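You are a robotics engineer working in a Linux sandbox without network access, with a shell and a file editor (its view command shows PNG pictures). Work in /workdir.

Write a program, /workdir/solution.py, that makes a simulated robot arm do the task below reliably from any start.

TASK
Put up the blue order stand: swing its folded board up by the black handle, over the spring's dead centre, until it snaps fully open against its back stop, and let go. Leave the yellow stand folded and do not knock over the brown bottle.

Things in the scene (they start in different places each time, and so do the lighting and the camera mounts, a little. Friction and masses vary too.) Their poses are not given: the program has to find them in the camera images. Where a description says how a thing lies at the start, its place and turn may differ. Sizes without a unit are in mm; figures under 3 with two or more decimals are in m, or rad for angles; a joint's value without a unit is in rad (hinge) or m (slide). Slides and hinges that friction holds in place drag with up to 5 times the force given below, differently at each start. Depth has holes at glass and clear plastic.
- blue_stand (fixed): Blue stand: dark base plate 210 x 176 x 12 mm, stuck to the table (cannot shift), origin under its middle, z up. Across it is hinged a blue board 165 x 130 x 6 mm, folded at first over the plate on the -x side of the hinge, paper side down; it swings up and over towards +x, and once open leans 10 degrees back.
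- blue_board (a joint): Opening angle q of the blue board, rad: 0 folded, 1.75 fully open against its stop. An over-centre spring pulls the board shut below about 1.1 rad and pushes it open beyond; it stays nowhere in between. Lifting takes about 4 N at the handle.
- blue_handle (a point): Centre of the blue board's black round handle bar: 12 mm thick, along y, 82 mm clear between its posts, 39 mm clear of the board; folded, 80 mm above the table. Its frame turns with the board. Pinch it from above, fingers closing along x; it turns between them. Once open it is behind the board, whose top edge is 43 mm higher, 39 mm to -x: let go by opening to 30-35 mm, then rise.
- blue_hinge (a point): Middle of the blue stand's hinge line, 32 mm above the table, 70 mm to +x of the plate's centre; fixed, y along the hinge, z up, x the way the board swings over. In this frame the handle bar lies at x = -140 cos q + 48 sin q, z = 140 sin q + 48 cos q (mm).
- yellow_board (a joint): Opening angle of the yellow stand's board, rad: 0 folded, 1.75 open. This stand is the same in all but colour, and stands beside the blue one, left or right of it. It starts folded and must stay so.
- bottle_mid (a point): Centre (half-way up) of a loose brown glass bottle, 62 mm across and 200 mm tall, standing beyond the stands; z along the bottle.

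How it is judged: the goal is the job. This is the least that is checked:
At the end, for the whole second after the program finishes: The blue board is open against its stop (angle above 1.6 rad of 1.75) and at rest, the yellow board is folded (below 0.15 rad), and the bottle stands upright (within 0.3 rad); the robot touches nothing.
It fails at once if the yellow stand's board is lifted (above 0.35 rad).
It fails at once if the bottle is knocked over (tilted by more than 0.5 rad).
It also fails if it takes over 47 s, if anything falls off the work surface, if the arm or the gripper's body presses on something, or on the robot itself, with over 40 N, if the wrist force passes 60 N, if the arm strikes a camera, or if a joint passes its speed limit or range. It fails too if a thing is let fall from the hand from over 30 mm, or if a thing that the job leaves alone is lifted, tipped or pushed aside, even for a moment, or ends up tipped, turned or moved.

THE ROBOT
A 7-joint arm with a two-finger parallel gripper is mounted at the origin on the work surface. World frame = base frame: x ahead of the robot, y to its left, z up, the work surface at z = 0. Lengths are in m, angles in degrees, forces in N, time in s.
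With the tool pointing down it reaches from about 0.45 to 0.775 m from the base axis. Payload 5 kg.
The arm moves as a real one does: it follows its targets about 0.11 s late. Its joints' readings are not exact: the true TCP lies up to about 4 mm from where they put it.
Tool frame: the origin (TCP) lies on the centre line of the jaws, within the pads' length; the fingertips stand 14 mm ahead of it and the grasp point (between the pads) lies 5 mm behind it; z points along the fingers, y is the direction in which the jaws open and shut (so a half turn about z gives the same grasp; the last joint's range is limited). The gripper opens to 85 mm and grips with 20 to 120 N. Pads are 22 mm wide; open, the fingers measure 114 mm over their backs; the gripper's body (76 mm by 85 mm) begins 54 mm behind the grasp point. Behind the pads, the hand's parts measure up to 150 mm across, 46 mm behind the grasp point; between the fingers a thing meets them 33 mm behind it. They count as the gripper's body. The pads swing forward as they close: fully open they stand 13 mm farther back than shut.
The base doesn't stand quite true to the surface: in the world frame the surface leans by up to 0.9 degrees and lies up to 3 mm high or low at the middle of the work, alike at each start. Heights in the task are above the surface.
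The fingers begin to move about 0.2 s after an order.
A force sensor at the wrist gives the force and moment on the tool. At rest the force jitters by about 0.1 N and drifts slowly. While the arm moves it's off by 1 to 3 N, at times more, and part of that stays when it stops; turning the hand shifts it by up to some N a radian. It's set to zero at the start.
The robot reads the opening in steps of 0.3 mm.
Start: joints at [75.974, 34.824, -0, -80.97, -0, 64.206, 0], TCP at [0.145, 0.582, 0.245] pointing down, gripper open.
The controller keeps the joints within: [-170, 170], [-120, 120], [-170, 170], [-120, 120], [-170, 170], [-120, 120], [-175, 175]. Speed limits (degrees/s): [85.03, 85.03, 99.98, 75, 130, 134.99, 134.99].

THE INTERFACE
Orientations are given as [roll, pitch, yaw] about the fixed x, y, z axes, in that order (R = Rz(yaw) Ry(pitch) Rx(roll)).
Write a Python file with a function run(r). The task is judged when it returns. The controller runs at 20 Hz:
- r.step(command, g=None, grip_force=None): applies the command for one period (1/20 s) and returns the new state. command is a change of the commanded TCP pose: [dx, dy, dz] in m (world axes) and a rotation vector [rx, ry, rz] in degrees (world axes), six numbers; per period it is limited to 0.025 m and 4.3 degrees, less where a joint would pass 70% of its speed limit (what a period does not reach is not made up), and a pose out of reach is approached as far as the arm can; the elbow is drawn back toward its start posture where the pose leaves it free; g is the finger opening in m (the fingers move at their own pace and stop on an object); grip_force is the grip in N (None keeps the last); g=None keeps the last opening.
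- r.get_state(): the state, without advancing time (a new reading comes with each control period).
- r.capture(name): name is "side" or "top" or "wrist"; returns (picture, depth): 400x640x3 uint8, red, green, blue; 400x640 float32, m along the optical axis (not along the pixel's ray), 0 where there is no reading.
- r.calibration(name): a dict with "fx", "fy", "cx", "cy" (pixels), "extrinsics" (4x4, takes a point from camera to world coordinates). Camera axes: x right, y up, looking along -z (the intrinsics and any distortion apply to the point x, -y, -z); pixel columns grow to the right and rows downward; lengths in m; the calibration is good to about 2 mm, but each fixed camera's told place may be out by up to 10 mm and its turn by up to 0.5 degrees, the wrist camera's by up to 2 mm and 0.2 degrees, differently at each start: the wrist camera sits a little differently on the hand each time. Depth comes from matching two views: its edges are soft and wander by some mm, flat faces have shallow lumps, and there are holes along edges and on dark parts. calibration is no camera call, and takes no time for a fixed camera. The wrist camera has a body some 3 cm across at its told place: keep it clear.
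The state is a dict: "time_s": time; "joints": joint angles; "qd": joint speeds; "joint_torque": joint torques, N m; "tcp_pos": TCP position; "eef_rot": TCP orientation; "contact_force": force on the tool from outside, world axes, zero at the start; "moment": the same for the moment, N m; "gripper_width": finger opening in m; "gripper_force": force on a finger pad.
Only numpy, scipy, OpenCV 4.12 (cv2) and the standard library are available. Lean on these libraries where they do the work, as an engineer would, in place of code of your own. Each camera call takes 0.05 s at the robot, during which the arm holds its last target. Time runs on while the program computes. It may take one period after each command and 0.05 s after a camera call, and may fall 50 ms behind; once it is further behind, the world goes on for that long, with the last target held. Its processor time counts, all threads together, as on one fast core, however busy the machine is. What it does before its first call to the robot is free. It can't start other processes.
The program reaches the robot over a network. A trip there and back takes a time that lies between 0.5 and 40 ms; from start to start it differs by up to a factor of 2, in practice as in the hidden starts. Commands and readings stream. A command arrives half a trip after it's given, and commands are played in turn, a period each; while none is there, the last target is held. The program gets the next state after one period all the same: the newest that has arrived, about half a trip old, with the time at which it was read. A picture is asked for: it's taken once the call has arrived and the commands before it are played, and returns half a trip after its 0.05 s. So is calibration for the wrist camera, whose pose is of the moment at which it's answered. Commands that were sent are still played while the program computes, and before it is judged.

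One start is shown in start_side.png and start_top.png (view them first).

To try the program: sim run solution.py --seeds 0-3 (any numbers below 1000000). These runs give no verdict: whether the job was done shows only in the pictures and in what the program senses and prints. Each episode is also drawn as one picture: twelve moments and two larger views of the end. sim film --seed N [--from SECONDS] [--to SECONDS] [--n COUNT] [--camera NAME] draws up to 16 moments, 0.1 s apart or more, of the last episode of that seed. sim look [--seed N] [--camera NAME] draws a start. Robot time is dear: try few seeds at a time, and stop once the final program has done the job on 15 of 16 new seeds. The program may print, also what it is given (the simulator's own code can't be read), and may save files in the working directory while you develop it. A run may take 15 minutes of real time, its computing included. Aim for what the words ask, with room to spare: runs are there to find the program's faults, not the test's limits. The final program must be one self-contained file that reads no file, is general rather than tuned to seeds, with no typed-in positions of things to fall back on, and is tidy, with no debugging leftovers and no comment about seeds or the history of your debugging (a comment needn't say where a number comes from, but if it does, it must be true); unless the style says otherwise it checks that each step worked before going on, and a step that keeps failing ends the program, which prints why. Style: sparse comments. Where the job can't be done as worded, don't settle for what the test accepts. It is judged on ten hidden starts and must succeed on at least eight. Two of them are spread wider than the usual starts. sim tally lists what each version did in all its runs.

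View /workdir/start_side.png

View /workdir/start_top.png

```bash
cd /workdir; ls -la; sim --help; nproc; python3 -c "import matplotlib; print(1)"
```

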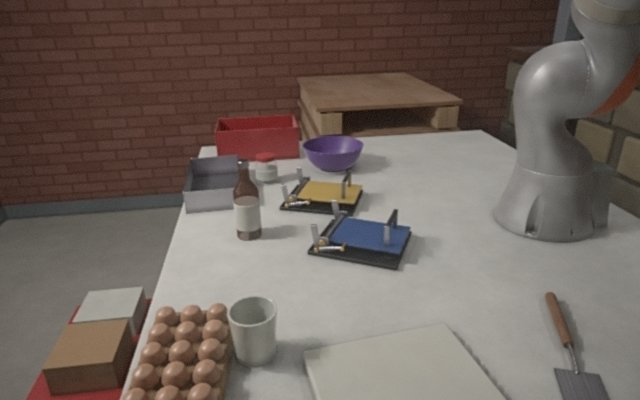

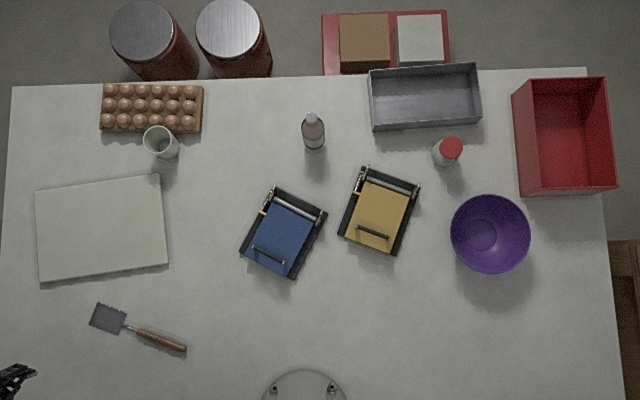

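```text
total 672
drwxr-xr-x  3 agent agent   4096 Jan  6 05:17 .
drwxr-xr-x 23 root  root    4096 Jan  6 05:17 ..
drwxr-xr-x  2 agent agent   4096 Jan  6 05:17 pics
-rw-r--r--  1 agent agent 315189 Jan  1  1970 start_side.png
-rw-r--r--  1 agent agent 358161 Jan  1  1970 start_top.png
usage: sim [-h] {run,look,film,tally} ...

positional arguments:
  {run,look,film,tally}

options:
  -h, --help            show this help message and exit
4
Traceback (most recent call last):
  File "<string>", line 1, in <module>
    import matplotlib; print(1)
    ^^^^^^^^^^^^^^^^^
ModuleNotFoundError: No module named 'matplotlib'
```

```bash
cd /workdir; for c in run look film tally; do sim $c --help; done; for s in 1 2 3 4 5 6; do sim look --seed $s --camera top; done; ls pics
```

```text
usage: sim run [-h] [--seeds SEEDS] [--film] program

positional arguments:
  program

options:
  -h, --help     show this help message and exit
  --seeds SEEDS
  --film
usage: sim look [-h] [--seed SEED] [--camera CAMERA]

options:
  -h, --help       show this help message and exit
  --seed SEED
  --camera CAMERA
usage: sim film [-h] [--seed SEED] [--from START] [--to STOP] [--n N]
                [--camera CAMERA]

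options:
  -h, --help       show this help message and exit
  --seed SEED
  --from START
  --to STOP
  --n N
  --camera CAMERA
usage: sim tally [-h] [program]

positional arguments:
  program

options:
  -h, --help  show this help message and exit
picture: /workdir/pics/look_1.png
picture: /workdir/pics/look_2.png
picture: /workdir/pics/look_3.png
picture: /workdir/pics/look_4.png
picture: /workdir/pics/look_5.png
picture: /workdir/pics/look_6.png
look_1.png
look_2.png
look_3.png
look_4.png
look_5.png
look_6.png
```

```bash
cd /workdir; python3 -c "
import cv2,numpy as np
I=[cv2.imread(f'pics/look_{i}.png') for i in range(1,7)]
print(I[0].shape)
cv2.imwrite('m.png',np.vstack([np.hstack(I[i:i+2]) for i in (0,2,4)]))"
```

View /workdir/m.png

```text
(400, 640, 3)
```

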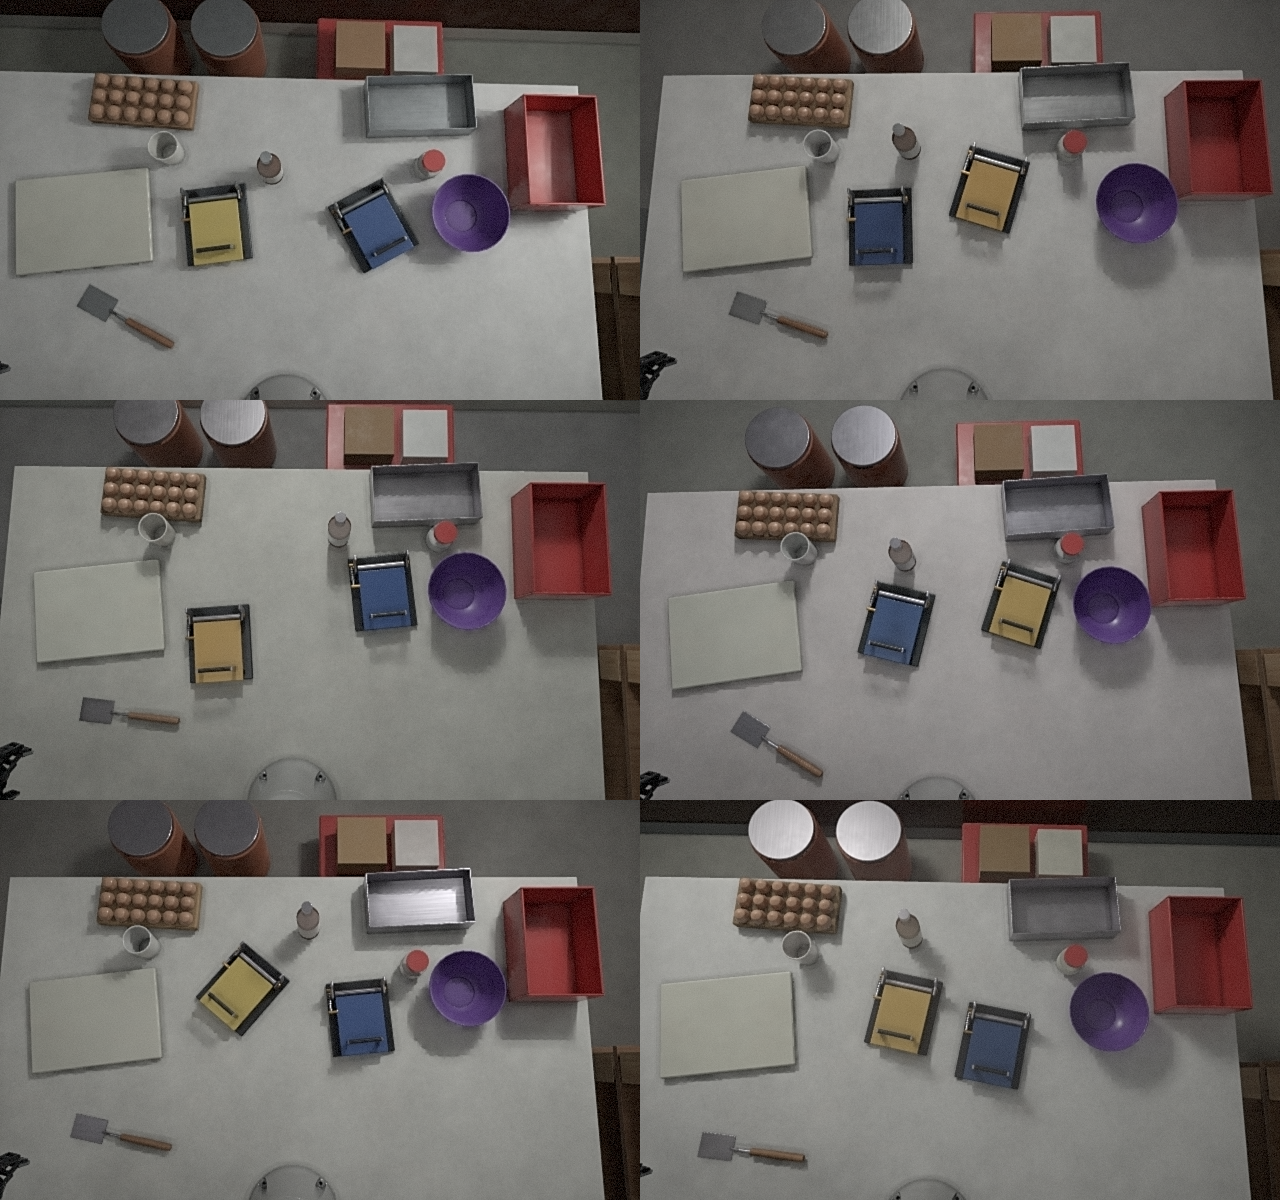

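```bash
cd /workdir; mkdir -p data; cat > ex1.py <<'E'
import numpy as np, cv2, pickle, time
from scipy.spatial.transform import Rotation as Rot
def cloud(d,c):
    v,u=np.mgrid[:d.shape[0],:d.shape[1]]
    P=np.stack([(u-c['cx'])/c['fx']*d,-(v-c['cy'])/c['fy']*d,-d],-1)
    T=np.array(c['extrinsics']); return P@T[:3,:3].T+T[:3,3]
def run(r):
    out={}
    s=r.get_state(); print(s)
    for n in('top','side','wrist'):
        out[n]=(*r.capture(n),r.calibration(n),r.get_state()); print(n,out[n][2])
    im,d,c,_=out['top']; P=cloud(d,c); h=cv2.cvtColor(im,cv2.COLOR_RGB2HSV)
    m=(h[...,0]>98)&(h[...,0]<120)&(h[...,1]>90)&(d>0)&(P[...,2]>0.01)&(P[...,2]<.07)
    ctr=np.median(P[m],0); print(ctr,m.sum())
    p=np.array(s['tcp_pos']); R=Rot.from_euler('xyz',s['eef_rot'],degrees=True)
    def go(p1,R1,n):
        nonlocal p,R
        p0,R0=p.copy(),R; w=(R1*R0.inv()).as_rotvec()
        for i in range(1,n+1):
            a=.5-.5*np.cos(np.pi*i/n); q=p0+(p1-p0)*a; Q=Rot.from_rotvec(w*a)*R0
            st=r.step(np.r_[q-p,(Q*R.inv()).as_rotvec(degrees=True)]); p,R=q,Q
        for i in range(8): st=r.step(np.zeros(6))
        print(p1,st)
    go(p+[0,0,.08],R,15)
    R1=Rot.from_euler('z',-76,degrees=True)*R
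    go(np.r_[ctr[:2],.32],R1,70)
    out['w1']=(*r.capture('wrist'),r.calibration('wrist'),r.get_state())
    R2=Rot.from_euler('z',90,degrees=True)*R1
    go(np.r_[ctr[:2],.25],R2,50)
    out['w2']=(*r.capture('wrist'),r.calibration('wrist'),r.get_state())
    out['s2']=(*r.capture('side'),r.calibration('side'),r.get_state())
    pickle.dump(out,open('data/ex1.pk','wb'))
E
sim run ex1.py --seeds 0; python3 -c "
import pickle,cv2,numpy as np
o=pickle.load(open('data/ex1.pk','rb'))
rows=[]
for k in('w1','w2','s2'):
    im,d=o[k][:2]; print(o[k][2])
    D=cv2.applyColorMap(np.clip((d-.1)/(.4 if k!='s2' else 1.5)*255,0,255).astype('u1'),cv2.COLORMAP_JET);D[d==0]=0
    rows.append(np.hstack([im[...,::-1],D]))
cv2.imwrite('m.png',np.vstack(rows))"
```

View /workdir/m.png

```text
seed 0: ran (9.63 s)
  peaks (forces smoothed over 0.04 s; joint_speed as a share of its limit): {'wrist_N': 1.3, 'joint_speed': 0.38}
  printed:
    {'time_s': 0.0, 'joints': array([ 7.59724833e+01,  3.48234255e+01,  3.30505078e-03, -8.09697131e+01,
           -6.90884710e-06,  6.42011917e+01,  3.25430491e-03]), 'qd': array([-0.05044662, -0.01719706, -0.04821962, -0.02242651,  0.02641677,
            0.03480066, -0.01016573]), 'joint_torque': array([-2.88617131e-01, -5.84558860e+01, -5.46490307e-01,  2.38472239e+01,
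           -6.49689389e-01,  1.47947655e-02,  2.88250547e-02]), 'tcp_pos': array([0.1454057 , 0.58213222, 0.24533533]), 'eef_rot': array([-1.79998119e+02, -5.66956412e-03,  7.59719450e+01]), 'contact_force': array([0., 0., 0.]), 'moment': array([-0.00136607, -0.00088362, -0.00205479]), 'gripper_force': 0.0, 'gripper_width': 0.08552599999999999}
    top {'fx': 436.87287252927825, 'fy': 436.87287252927825, 'cx': 321.49325514815433, 'cy': 199.6222952777323, 'extrinsics': array([[ 0.00813413,  0.98995008, -0.1411831 ,  0.40982682],
           [-0.99996042,  0.00754365, -0.00471706, -0.07766173],
           [-0.00360462,  0.14121589,  0.98997226,  1.23142387],
           [ 0.        ,  0.        ,  0.        ,  1.        ]])}
    side {'fx': 453.9616130361622, 'fy': 453.9616130361622, 'cx': 314.2947601498926, 'cy': 194.60178343122627, 'extrinsics': array([[-0.9925541 , -0.04728554,  0.11225165,  0.70556378],
           [ 0.12177136, -0.4067336 ,  0.90539467,  0.97191442],
           [ 0.00284445,  0.91232223,  0.40946312,  0.55355145],
           [ 0.        ,  0.        ,  0.        ,  1.        ]])}
    wrist {'fx': 276.36007506792237, 'fy': 276.36007506792237, 'cx': 316.7135712120639, 'cy': 201.93138206214104, 'extrinsics': array([[ 9.69970628e-01,  2.33718281e-01,  6.73256757e-02,
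             1.45527742e-01],
           [-2.43221957e-01,  9.32350222e-01,  2.67518493e-01,
             6.55264256e-01],
           [-2.47146383e-04, -2.75860163e-01,  9.61197747e-01,
             3.75507589e-01],
           [ 0.00000000e+00,  0.00000000e+00,  0.00000000e+00,
             1.00000000e+00]])}
    [0.52973743 0.11506075 0.03613531] 2702
    [0.1454057  0.58213222 0.32533533] {'time_s': 1.3333, 'joints': array([ 7.59724985e+01,  3.08517599e+01, -5.40771620e-04, -7.50905580e+01,
            3.29371906e-03,  7.40591299e+01,  1.40773430e-03]), 'qd': array([-0.02330637, -0.02236661, -0.00203056,  0.0165241 ,  0.02089834,
            0.01446802, -0.04534609]), 'joint_torque': array([-2.61250661e-01, -5.65907113e+01, -5.16798334e-01,  2.54849844e+01,
           -6.74195224e-01, -2.01942089e-02, -2.82831893e-02]), 'tcp_pos': array([0.14542022, 0.58210263, 0.32530094]), 'eef_rot': array([-1.79997110e+02,  1.44790107e-03,  7.59697219e+01]), 'contact_force': array([-0.00218275,  0.08783421, -0.09827387]), 'moment': array([-0.00192048, -0.0058289 ,  0.00033776]), 'gripper_force': 0.0, 'gripper_width': 0.08552599999999999}
    [0.52973743 0.11506075 0.32      ] {'time_s': 5.2333, 'joints': array([ 23.01928876,  24.03962533, -14.68807003, -86.9838471 ,
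             6.32225812,  69.78814121,   7.38941992]), 'qd': array([-3.82580521, -0.41686099,  5.25309489, -0.00539929, -2.29382513,
           -0.15769204,  1.76076232]), 'joint_torque': array([ 7.25747531e-02, -4.82700580e+01, -3.30067196e+00,  2.47754807e+01,
           -6.34735534e-01, -8.11782834e-03,  1.91447994e-02]), 'tcp_pos': array([0.52975626, 0.11504586, 0.31998835]), 'eef_rot': array([-1.79996861e+02, -1.82032187e-03, -2.45445610e-02]), 'contact_force': array([ 2.02569999, -2.32231547, -0.00924952]), 'moment': array([-0.08311785, -0.06820809, -0.02429729]), 'gripper_force': 0.0, 'gripper_width': 0.08552599999999999}
    [0.52973743 0.11506075 0.25      ] {'time_s': 8.2083, 'joints': array([  8.45363375,  27.59433832,   5.15489571, -92.00673824,
            -2.73816046,  60.52223357, -75.60268962]), 'qd': array([ 1.36146433, -0.05382654, -1.84670805,  0.04746557,  0.99605917,
           -0.05530569, -0.74129641]), 'joint_torque': array([-3.31320476e-01, -5.09480300e+01,  7.10454578e-01,  2.31124699e+01,
           -6.39233402e-01,  2.84664250e-03,  3.33529962e-02]), 'tcp_pos': array([0.52974959, 0.11505423, 0.24999038]), 'eef_rot': array([-1.79999550e+02, -1.72650242e-03,  8.99756794e+01]), 'contact_force': array([-0.58433106,  0.15377305,  0.17000028]), 'moment': array([-0.00410398,  0.02083953, -0.00098857]), 'gripper_force': 0.0, 'gripper_width': 0.08552599999999999}
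seed 0 drawn, picture: /workdir/pics/film_1_0.png
1 run
{'fx': 276.36007506792237, 'fy': 276.36007506792237, 'cx': 316.7135712120639, 'cy': 201.93138206214104, 'extrinsics': array([[-1.33657707e-03,  9.61195724e-01,  2.75864086e-01,
         6.00762638e-01],
       [-9.99999077e-01, -1.21754196e-03, -6.02759518e-04,
         1.32614657e-01],
       [-2.43493770e-04, -2.75864637e-01,  9.61196464e-01,
         4.50169357e-01],
       [ 0.00000000e+00,  0.00000000e+00,  0.00000000e+00,
         1.00000000e+00]])}
{'fx': 276.36007506792237, 'fy': 276.36007506792237, 'cx': 316.7135712120639, 'cy': 201.93138206214104, 'extrinsics': array([[ 9.99999068e-01,  1.22232002e-03,  6.08790083e-04,
         5.12155963e-01],
       [-1.34283190e-03,  9.61197319e-01,  2.75858496e-01,
         1.86047502e-01],
       [-2.47980033e-04, -2.75859056e-01,  9.61198065e-01,
         3.80171340e-01],
       [ 0.00000000e+00,  0.00000000e+00,  0.00000000e+00,
         1.00000000e+00]])}
{'fx': 453.9616130361622, 'fy': 453.9616130361622, 'cx': 314.2947601498926, 'cy': 194.60178343122627, 'extrinsics': array([[-0.9925541 , -0.04728554,  0.11225165,  0.70556378],
       [ 0.12177136, -0.4067336 ,  0.90539467,  0.97191442],
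       [ 0.00284445,  0.91232223,  0.40946312,  0.55355145],
       [ 0.        ,  0.        ,  0.        ,  1.        ]])}
```

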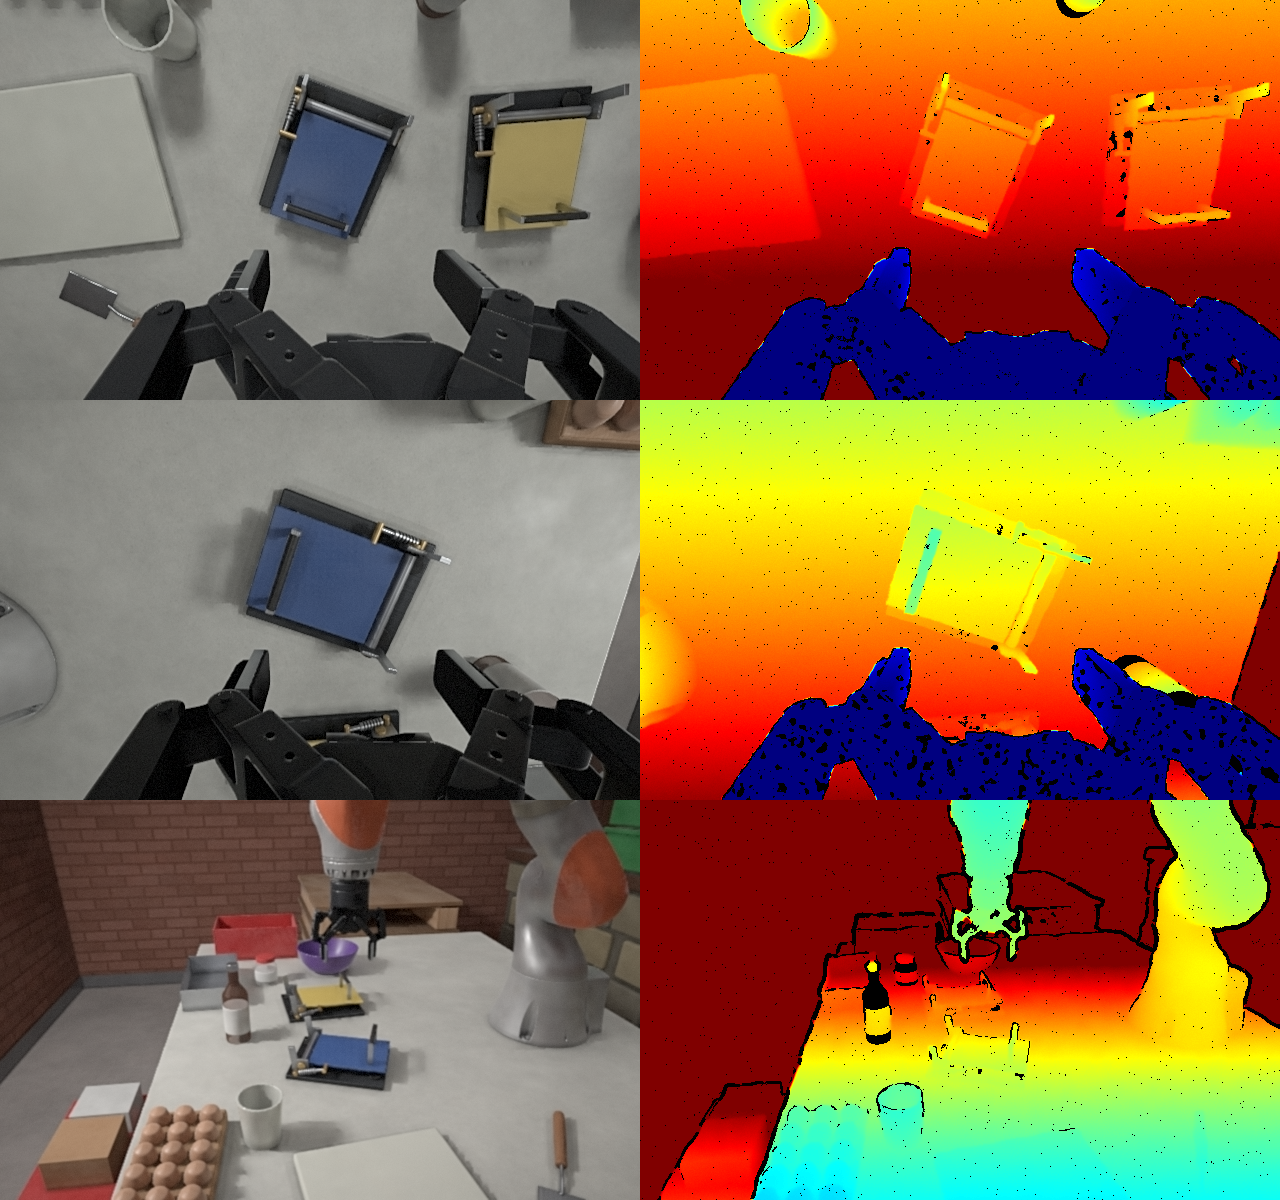

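```bash
cd /workdir; cat > an1.py <<'E'
import pickle,cv2,numpy as np
from ex1 import cloud
o=pickle.load(open('data/ex1.pk','rb'))
rows=[]
for k in('top','w1','w2'):
    im,d,c,_=o[k]; P=cloud(d,c); h=cv2.cvtColor(im,cv2.COLOR_RGB2HSV)
    m=(h[...,0]>98)&(h[...,0]<120)&(h[...,1]>90)&(d>0)&(P[...,2]>0.01)&(P[...,2]<.07)
    print(k,np.percentile(h[m],[5,50,95],axis=0))
    B=P[m]; ctr=np.median(B,0)
    print(cv2.minAreaRect((B[:,:2]*1000).astype('f4')), np.linalg.lstsq(np.c_[B[:,:2]-ctr[:2],np.ones(len(B))],B[:,2],rcond=None)[0])
    t=(d>0)&(abs(P[...,2])<.012)&(np.linalg.norm(P[...,:2]-ctr[:2],axis=-1)<.25)&(np.linalg.norm(P[...,:2]-ctr[:2],axis=-1)>.14)
    T=P[t];A=np.c_[T[:,:2]-ctr[:2],np.ones(len(T))];co=np.linalg.lstsq(A,T[:,2],rcond=None)[0];print('table',co,np.std(A@co-T[:,2]))
    a=np.radians(-20);R=np.array([[np.cos(a),-np.sin(a)],[np.sin(a),np.cos(a)]])
    Q=np.dstack([(P[...,:2]-[.53,.115])@R,P[...,2]])[d>0];C=im[d>0][:,::-1]
    s=(abs(Q[:,0])<.15)&(abs(Q[:,1])<.11)&(Q[:,2]<.14);Q=Q[s];C=C[s];i=np.argsort(Q[:,2]);Q=Q[i];C=C[i]
    a=np.zeros((440,600,3),'u1');b=a.copy()
    for q,cc in zip(Q,C):
        cv2.circle(a,(int(300+q[0]*2000),int(220-q[1]*2000)),1 if k!='top' else 3,cc.tolist(),-1)
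        if abs(q[1])<.06: cv2.circle(b,(int(300+q[0]*2000),int(400-q[2]*2000)),1,np.clip(cc*1.+40,0,255).tolist(),-1)
    rows.append(np.hstack([a,b]))
cv2.imwrite('m.png',np.vstack(rows))
cv2.imwrite('m2.png',cv2.resize(o['w2'][0][60:300,220:480,::-1],None,fx=4,fy=4,interpolation=cv2.INTER_CUBIC))
E
python3 an1.py
```

View /workdir/m.png

View /workdir/m2.png

```text
top [[109.  96.  35.]
 [110. 115. 104.]
 [110. 134. 113.]]
((535.8549194335938, 119.53379821777344), (148.78903198242188, 189.38851928710938), 69.19503784179688) [-0.01178976  0.04957679  0.03516408]
table [-0.00818096  0.00297918  0.00232234] 0.0027644595798053937
w1 [[110.  93.  55.]
 [110. 109. 112.]
 [111. 118. 118.]]
((523.447509765625, -13.423446655273438), (201.78079223632812, 435.6977233886719), 1.4223814010620117) [-0.01881489  0.02585395  0.03775135]
table [-0.00199398  0.00549074  0.00394954] 0.0010394154118715656
w2 [[110.  97.  75.]
 [110. 114. 111.]
 [110. 122. 117.]]
((523.9133911132812, 116.65472412109375), (153.31222534179688, 171.20474243164062), 69.35907745361328) [-0.0152153   0.01056286  0.03814218]
table [-0.00448553  0.00056975  0.00401141] 0.0009221847646927497
```

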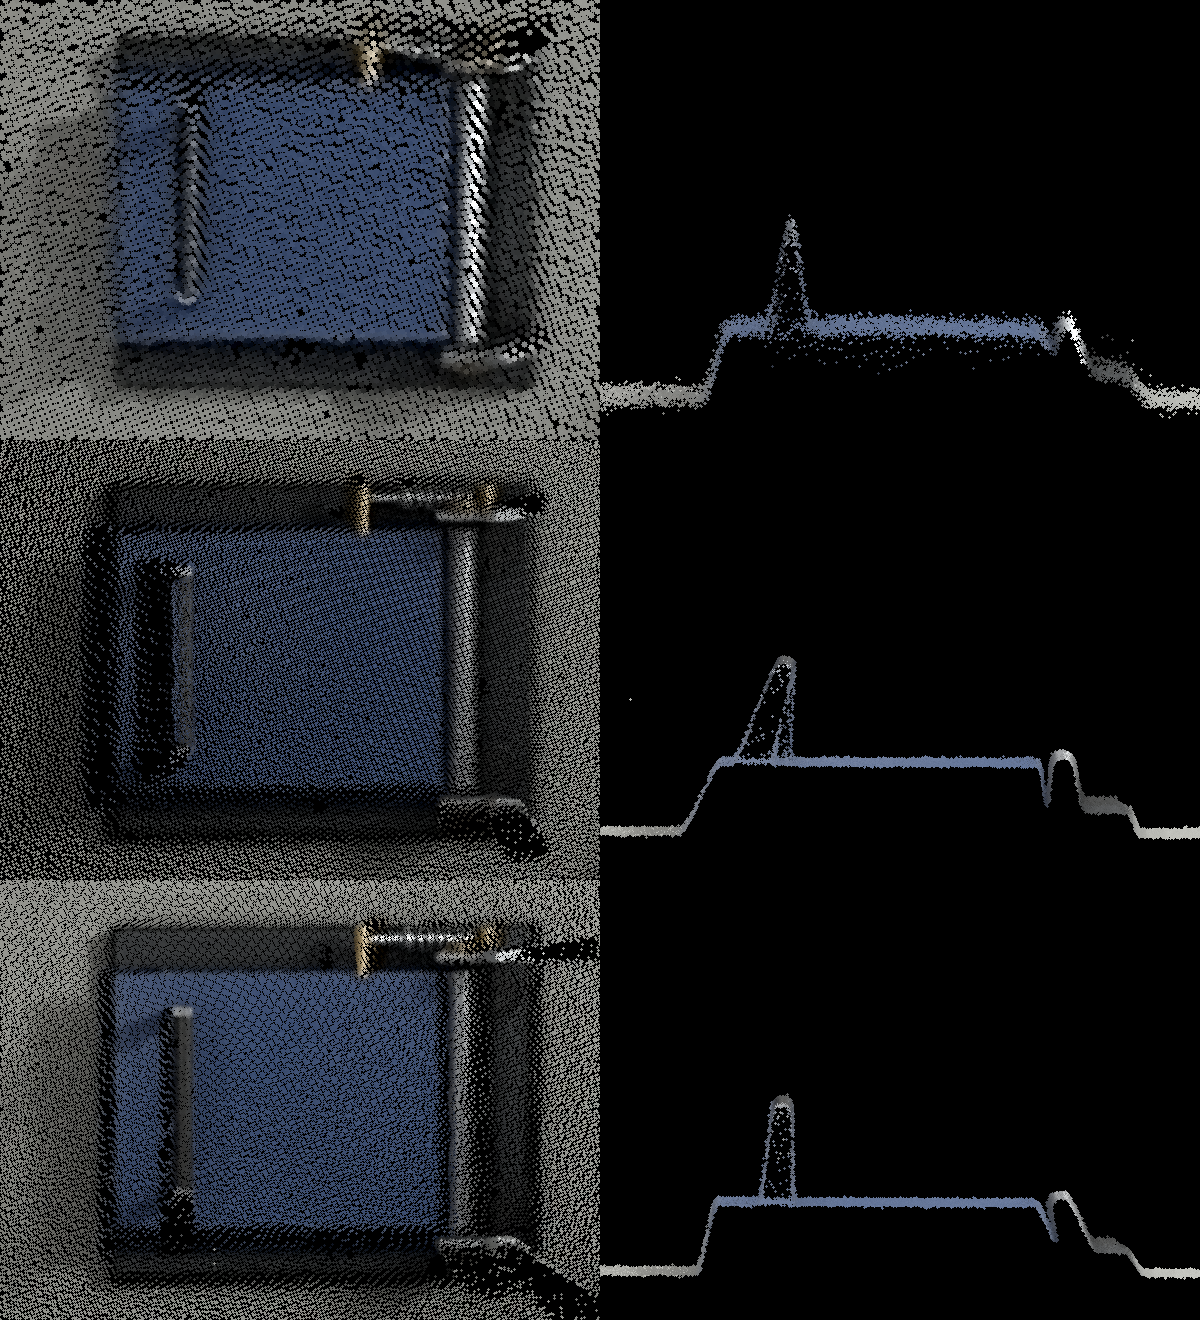

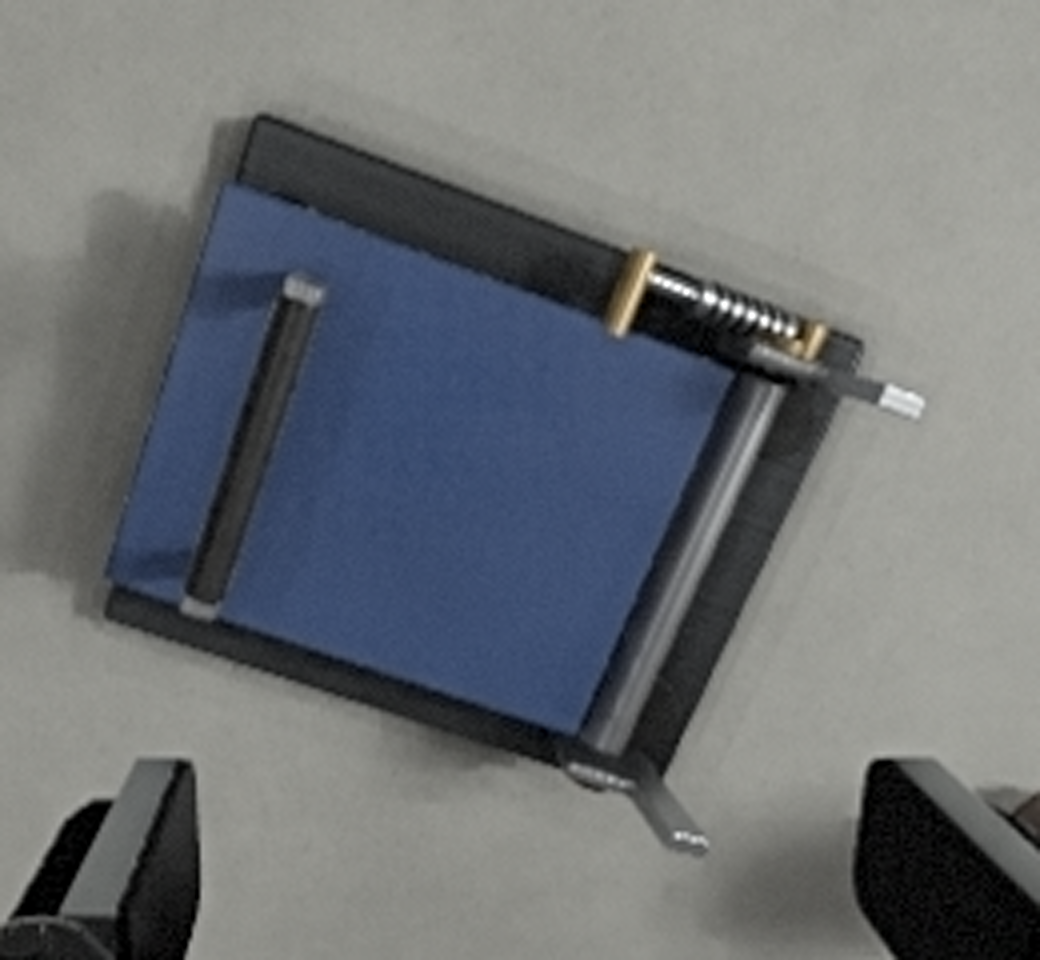

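```bash
cd /workdir; cat > snap.py <<'E'
import pickle,hashlib
def run(r):
    o={n:(*r.capture(n),r.calibration(n)) for n in('top','side')}
    pickle.dump(o,open('data/snap_%s.pk'%hashlib.md5(o['top'][2]['extrinsics'].tobytes()).hexdigest()[:6],'wb'))
E
cat > solution.py <<'E'
"""Swing the blue order stand's board open by its handle and let go."""
import cv2
import numpy as np
from scipy.optimize import least_squares
from scipy.spatial.transform import Rotation

DT = 0.05
UP = np.array([0.0, 0.0, 1.0])

# Stand geometry in the hinge frame, m and rad.
HINGE_HEIGHT = 0.032
BOARD_TOP = 0.003
BOARD_LENGTH, BOARD_WIDTH = 0.165, 0.130
BOARD_CENTRE = 0.0925
BAR_ALONG, BAR_OFF, BAR_RADIUS = 0.140, 0.048, 0.006
Q_OPEN = 1.75


class Failure(Exception):
    pass


def bar_at(q):
    return np.array([-BAR_ALONG * np.cos(q) + BAR_OFF * np.sin(q), 0.0,
                     BAR_ALONG * np.sin(q) + BAR_OFF * np.cos(q)])


class Frame:
    def __init__(self, origin, x, z):
        x = x - z * (x @ z)
        x = x / np.linalg.norm(x)
        self.origin = np.array(origin, float)
        self.axes = np.column_stack([x, np.cross(z, x), z])
        self.yaw = np.degrees(np.arctan2(x[1], x[0]))

    def world(self, p):
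        return self.origin + np.asarray(p) @ self.axes.T

    def local(self, p):
        return (p - self.origin) @ self.axes


class View:
    """One picture as world points, with its blue pixels marked."""

    def __init__(self, picture, depth, cal):
        pose = np.asarray(cal["extrinsics"])
        v, u = np.indices(depth.shape)
        rays = np.dstack([(u - cal["cx"]) / cal["fx"], (cal["cy"] - v) / cal["fy"], -np.ones(depth.shape)])
        self.eye = pose[:3, 3]
        self.rays = rays @ pose[:3, :3].T
        self.points = self.eye + self.rays * depth[..., None]
        self.valid = depth > 0
        hsv = cv2.cvtColor(cv2.GaussianBlur(picture, (3, 3), 0), cv2.COLOR_RGB2HSV)
        self.blue = cv2.inRange(hsv, (98, 65, 35), (120, 255, 255)) > 0

    def on_plane(self, mask, point, normal):
        rays = self.rays[mask]
        return self.eye + rays * ((point - self.eye) @ normal / (rays @ normal))[:, None]


def fit_plane(points):
    centre = np.median(points, axis=0)
    design = np.column_stack([points[:, :2] - centre[:2], np.ones(len(points))])
    fit = least_squares(lambda c: design @ c - points[:, 2], [0, 0, centre[2]], jac=lambda c: design,
                        loss="cauchy", f_scale=0.0015).x
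    normal = np.array([-fit[0], -fit[1], 1.0])
    return np.array([centre[0], centre[1], fit[2]]), normal / np.linalg.norm(normal)


def find_stand(view):
    """Hinge frame of the folded blue stand, from the board's outline and the bar above it."""
    height = view.points[..., 2]
    mask = view.blue & ~(view.valid & ((height < -0.01) | (height > 0.09)))
    mask = cv2.morphologyEx(mask.astype(np.uint8), cv2.MORPH_OPEN, np.ones((3, 3), np.uint8))
    joined = cv2.morphologyEx(mask, cv2.MORPH_CLOSE, np.ones((11, 11), np.uint8))
    count, labels, stats, _ = cv2.connectedComponentsWithStats(joined)
    for label in 1 + np.argsort(-stats[1:count, cv2.CC_STAT_AREA])[:4]:
        board = (labels == label) & (mask > 0)
        if np.count_nonzero(board & view.valid) > 300:
            hinge = fit_stand(view, board)
            if hinge is not None:
                return hinge
    return None


def fit_stand(view, board):
    cloud = view.points[view.valid]
    face = view.points[board & view.valid]
    middle = np.median(face, axis=0)
    spread = np.linalg.norm(cloud[:, :2] - middle[:2], axis=1)
    table = cloud[(spread > 0.14) & (spread < 0.26) & (abs(cloud[:, 2] - middle[2] + HINGE_HEIGHT + BOARD_TOP) < 0.01)]
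    if len(table) < 300:
        return None
    normal = fit_plane(table[::1 + len(table) // 3000])[1]
    middle = middle + normal * np.median((face - middle) @ normal)

    outline = view.on_plane(board, middle, normal)
    corners = cv2.boxPoints(cv2.minAreaRect(outline[:, :2].astype(np.float32))).astype(float)
    short, long = sorted([corners[1] - corners[0], corners[2] - corners[1]], key=np.linalg.norm)
    if abs(np.linalg.norm(long) - BOARD_LENGTH) > 0.02 or abs(np.linalg.norm(short) - BOARD_WIDTH) > 0.02:
        return None
    centre = np.append(corners.mean(axis=0), middle[2])
    centre[2] -= (centre - middle) @ normal
    frame = Frame(centre, np.append(long, 0.0), normal)

    near = frame.local(cloud[spread < 0.14])
    bar_x = BAR_ALONG - BOARD_CENTRE
    bar = near[(abs(abs(near[:, 0]) - bar_x) < 0.02) & (abs(near[:, 1]) < 0.038)
               & (near[:, 2] > 0.025) & (near[:, 2] < 0.065)]
    if len(bar) < 12:
        return None
    side = -np.sign(np.median(bar[:, 0]))
    bar = bar[bar[:, 0] * side < 0]
    crest = bar[bar[:, 2] > np.percentile(bar[:, 2], 90) - 0.005]
    print('   dbg',np.round(1000*np.array([np.linalg.norm(long),np.linalg.norm(short),np.median(crest[:,0])*side,np.median(crest[:,2])]),1),len(crest),np.degrees(np.polyfit(crest[:,1],crest[:,0],1)[0]).round(2),normal.round(4))
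    origin = frame.world([np.median(crest[:, 0]) + side * BAR_ALONG, 0.0, -BOARD_TOP])
    return Frame(origin, side * frame.axes[:, 0], normal)
E
sim run snap.py --seeds 1-24 | tail -2
cat > an2.py <<'E'
import pickle,glob,numpy as np,time
from solution import *
np.set_printoptions(suppress=True,precision=3)
o=pickle.load(open('data/ex1.pk','rb'))
for k in('top','w1','w2'):
    t=time.time();h=find_stand(View(*o[k][:3]));print(k,h.origin,h.yaw,time.time()-t)
for f in glob.glob('data/snap*'):
    o=pickle.load(open(f,'rb'));v=View(*o['top']);h=find_stand(v)
    if h is None: print(f,'NONE');continue
    a=h.world(bar_at(0));b=h.world(bar_at(1.75))
    L=h.local(v.points[v.valid]);L=L[(L[:,2]>.125)&(L[:,2]<.25)]-bar_at(1.75);d=np.linalg.norm(L[:,:2],axis=1);i=d.argmin()
    print(f[-9:-3],h.origin,'yaw %.0f r0 %.3f r1 %.3f q7 %.0f'%(h.yaw,np.hypot(*a[:2]),np.hypot(*b[:2]),np.degrees(np.arctan2(a[1],a[0]))-h.yaw-90),'bottle',L[i],(d<d[i]+.03).sum())
E
python3 an2.py
```

```text
  peaks (forces smoothed over 0.04 s; joint_speed as a share of its limit): {'wrist_N': 0.03, 'joint_speed': 0.0}
24 run
   dbg [170.  139.2 -48.4  50.2] 40 1.73 [ 0.008 -0.003  1.   ]
top [0.611 0.09  0.032] -20.50495313495885 0.04904031753540039
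   dbg [166.6 135.8 -48.1  50.4] 349 -0.19 [ 0.002 -0.006  1.   ]
w1 [0.608 0.087 0.035] -19.814090393088147 0.03307652473449707
   dbg [168.9 135.2 -49.8  50.6] 601 0.56 [ 0.004 -0.001  1.   ]
w2 [0.606 0.086 0.035] -19.83388921687062 0.03746342658996582
   dbg [167.8 138.  -50.9  46.9] 68 1.84 [0.005 0.    1.   ]
04934e [0.532 0.207 0.038] yaw 22 r0 0.431 r1 0.644 q7 -90 bottle [-0.034 -0.326  0.033] 94
   dbg [169.2 137.5 -48.7  47.5] 58 -0.07 [ 0.004 -0.003  1.   ]
82c917 [ 0.536 -0.093  0.03 ] yaw 25 r0 0.437 r1 0.605 q7 -136 bottle [0.168 0.119 0.03 ] 98
   dbg [172.  142.3 -46.7  49.4] 51 0.22 [0.    0.002 1.   ]
c76781 [ 0.677 -0.23   0.029] yaw -14 r0 0.576 r1 0.787 q7 -96 bottle [-0.055  0.255  0.04 ] 109
   dbg [168.3 140.7 -48.7  47.9] 64 -0.1 [-0.002 -0.007  1.   ]
161195 [ 0.54  -0.258  0.028] yaw -33 r0 0.460 r1 0.670 q7 -80 bottle [-0.059  0.278  0.031] 104
   dbg [167.4 138.2 -51.2  48.2] 54 0.41 [ 0.003 -0.007  1.   ]
250489 [ 0.574 -0.188  0.025] yaw -38 r0 0.475 r1 0.673 q7 -64 bottle [-0.082  0.226  0.033] 95
   dbg [154.7 124.7 -51.6  47.2] 62 -0.58 [-0.003 -0.009  1.   ]
6db245 [0.628 0.083 0.04 ] yaw -43 r0 0.556 r1 0.681 q7 -28 bottle [ 0.155 -0.045  0.034] 91
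   dbg [164.6 133.1 -48.2  48.2] 55 1.82 [-0.007 -0.004  1.   ]
fecffb [ 0.553 -0.244  0.037] yaw -15 r0 0.466 r1 0.675 q7 -102 bottle [0.098 0.149 0.037] 100
   dbg [159.7 128.3 -50.4  48.7] 52 0.51 [0.005 0.004 1.   ]
5392d1 [ 0.584 -0.252  0.045] yaw 9 r0 0.524 r1 0.698 q7 -131 bottle [0.116 0.173 0.033] 98
   dbg [164.4 133.9 -50.6  49.9] 47 2.04 [ 0.008 -0.011  1.   ]
d1ac22 [0.527 0.126 0.03 ] yaw -15 r0 0.423 r1 0.607 q7 -53 bottle [ 0.155 -0.088  0.039] 88
   dbg [168.5 137.8 -49.3  47.6] 48 2.08 [ 0.004 -0.005  1.   ]
0d5f93 [0.661 0.133 0.028] yaw -36 r0 0.589 r1 0.726 q7 -33 bottle [ 0.054 -0.085  0.023] 105
   dbg [155.9 125.6 -47.7  47.5] 53 -3.44 [ 0.008 -0.004  1.   ]
3c3e02 [0.6   0.095 0.033] yaw -5 r0 0.473 r1 0.679 q7 -72 bottle [ 0.037 -0.004  0.028] 96
   dbg [168.  136.9 -47.6  49. ] 61 -2.89 [ 0.001 -0.002  1.   ]
542612 [ 0.611 -0.235  0.039] yaw 16 r0 0.549 r1 0.713 q7 -136 bottle [0.1   0.102 0.033] 87
   dbg [166.8 140.5 -50.5  48.5] 50 0.37 [ 0.004 -0.009  1.   ]
f53824 [ 0.578 -0.19   0.028] yaw 28 r0 0.521 r1 0.662 q7 -147 bottle [0.1   0.18  0.034] 114
   dbg [168.5 139.  -49.8  48.8] 50 2.92 [ 0.005 -0.004  1.   ]
75c6bd [0.605 0.087 0.027] yaw -14 r0 0.485 r1 0.679 q7 -61 bottle [0.024 0.011 0.029] 101
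   dbg [171.  137.9 -49.4  47.8] 60 -0.07 [0.006 0.003 1.   ]
f35679 [ 0.551 -0.322  0.034] yaw -8 r0 0.512 r1 0.706 q7 -118 bottle [0.024 0.374 0.037] 101
   dbg [157.8 121.9 -49.4  48.5] 73 -0.37 [-0.  0.  1.]
cd7dd2 [ 0.542 -0.184  0.036] yaw -11 r0 0.435 r1 0.644 q7 -101 bottle [0.103 0.271 0.036] 97
   dbg [166.2 139.7 -48.3  48.4] 52 2.69 [ 0.005 -0.004  1.   ]
59847a [ 0.514 -0.236  0.028] yaw 4 r0 0.447 r1 0.631 q7 -127 bottle [0.169 0.312 0.034] 99
   dbg [167.9 138.1 -49.6  48.9] 48 2.07 [ 0.004 -0.006  1.   ]
f9be03 [ 0.546 -0.203  0.023] yaw -13 r0 0.444 r1 0.655 q7 -100 bottle [0.067 0.289 0.031] 96
   dbg [170.4 141.5 -48.9  48.1] 49 -1.43 [0.003 0.006 1.   ]
a9e99f [ 0.656 -0.244  0.037] yaw 6 r0 0.578 r1 0.765 q7 -123 bottle [0.02  0.097 0.038] 97
   dbg [155.7 127.4 -46.6  47.4] 47 0.01 [ 0.007 -0.003  1.   ]
a3c357 [ 0.638 -0.322  0.034] yaw -17 r0 0.577 r1 0.787 q7 -102 bottle [-0.078  0.335  0.039] 110
   dbg [169.2 140.  -49.8  47.9] 55 0.12 [-0.002 -0.002  1.   ]
2613a5 [ 0.536 -0.279  0.03 ] yaw -9 r0 0.474 r1 0.673 q7 -114 bottle [0.049 0.297 0.032] 113
   dbg [166.  138.8 -50.5  48.1] 58 -2.21 [ 0.003 -0.005  1.   ]
1fa8b0 [0.575 0.182 0.038] yaw 1 r0 0.470 r1 0.673 q7 -69 bottle [ 0.063 -0.073  0.034] 111
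   dbg [167.8 140.  -48.8  48.2] 50 1.17 [ 0.009 -0.002  1.   ]
86a3dd [0.585 0.087 0.03 ] yaw -9 r0 0.461 r1 0.662 q7 -67 bottle [ 0.125 -0.122  0.03 ] 102
   dbg [169.8 138.1 -48.8  47.9] 47 -1.56 [ 0.004 -0.002  1.   ]
db9124 [ 0.597 -0.185  0.027] yaw 5 r0 0.498 r1 0.693 q7 -119 bottle [0.113 0.113 0.033] 96
```

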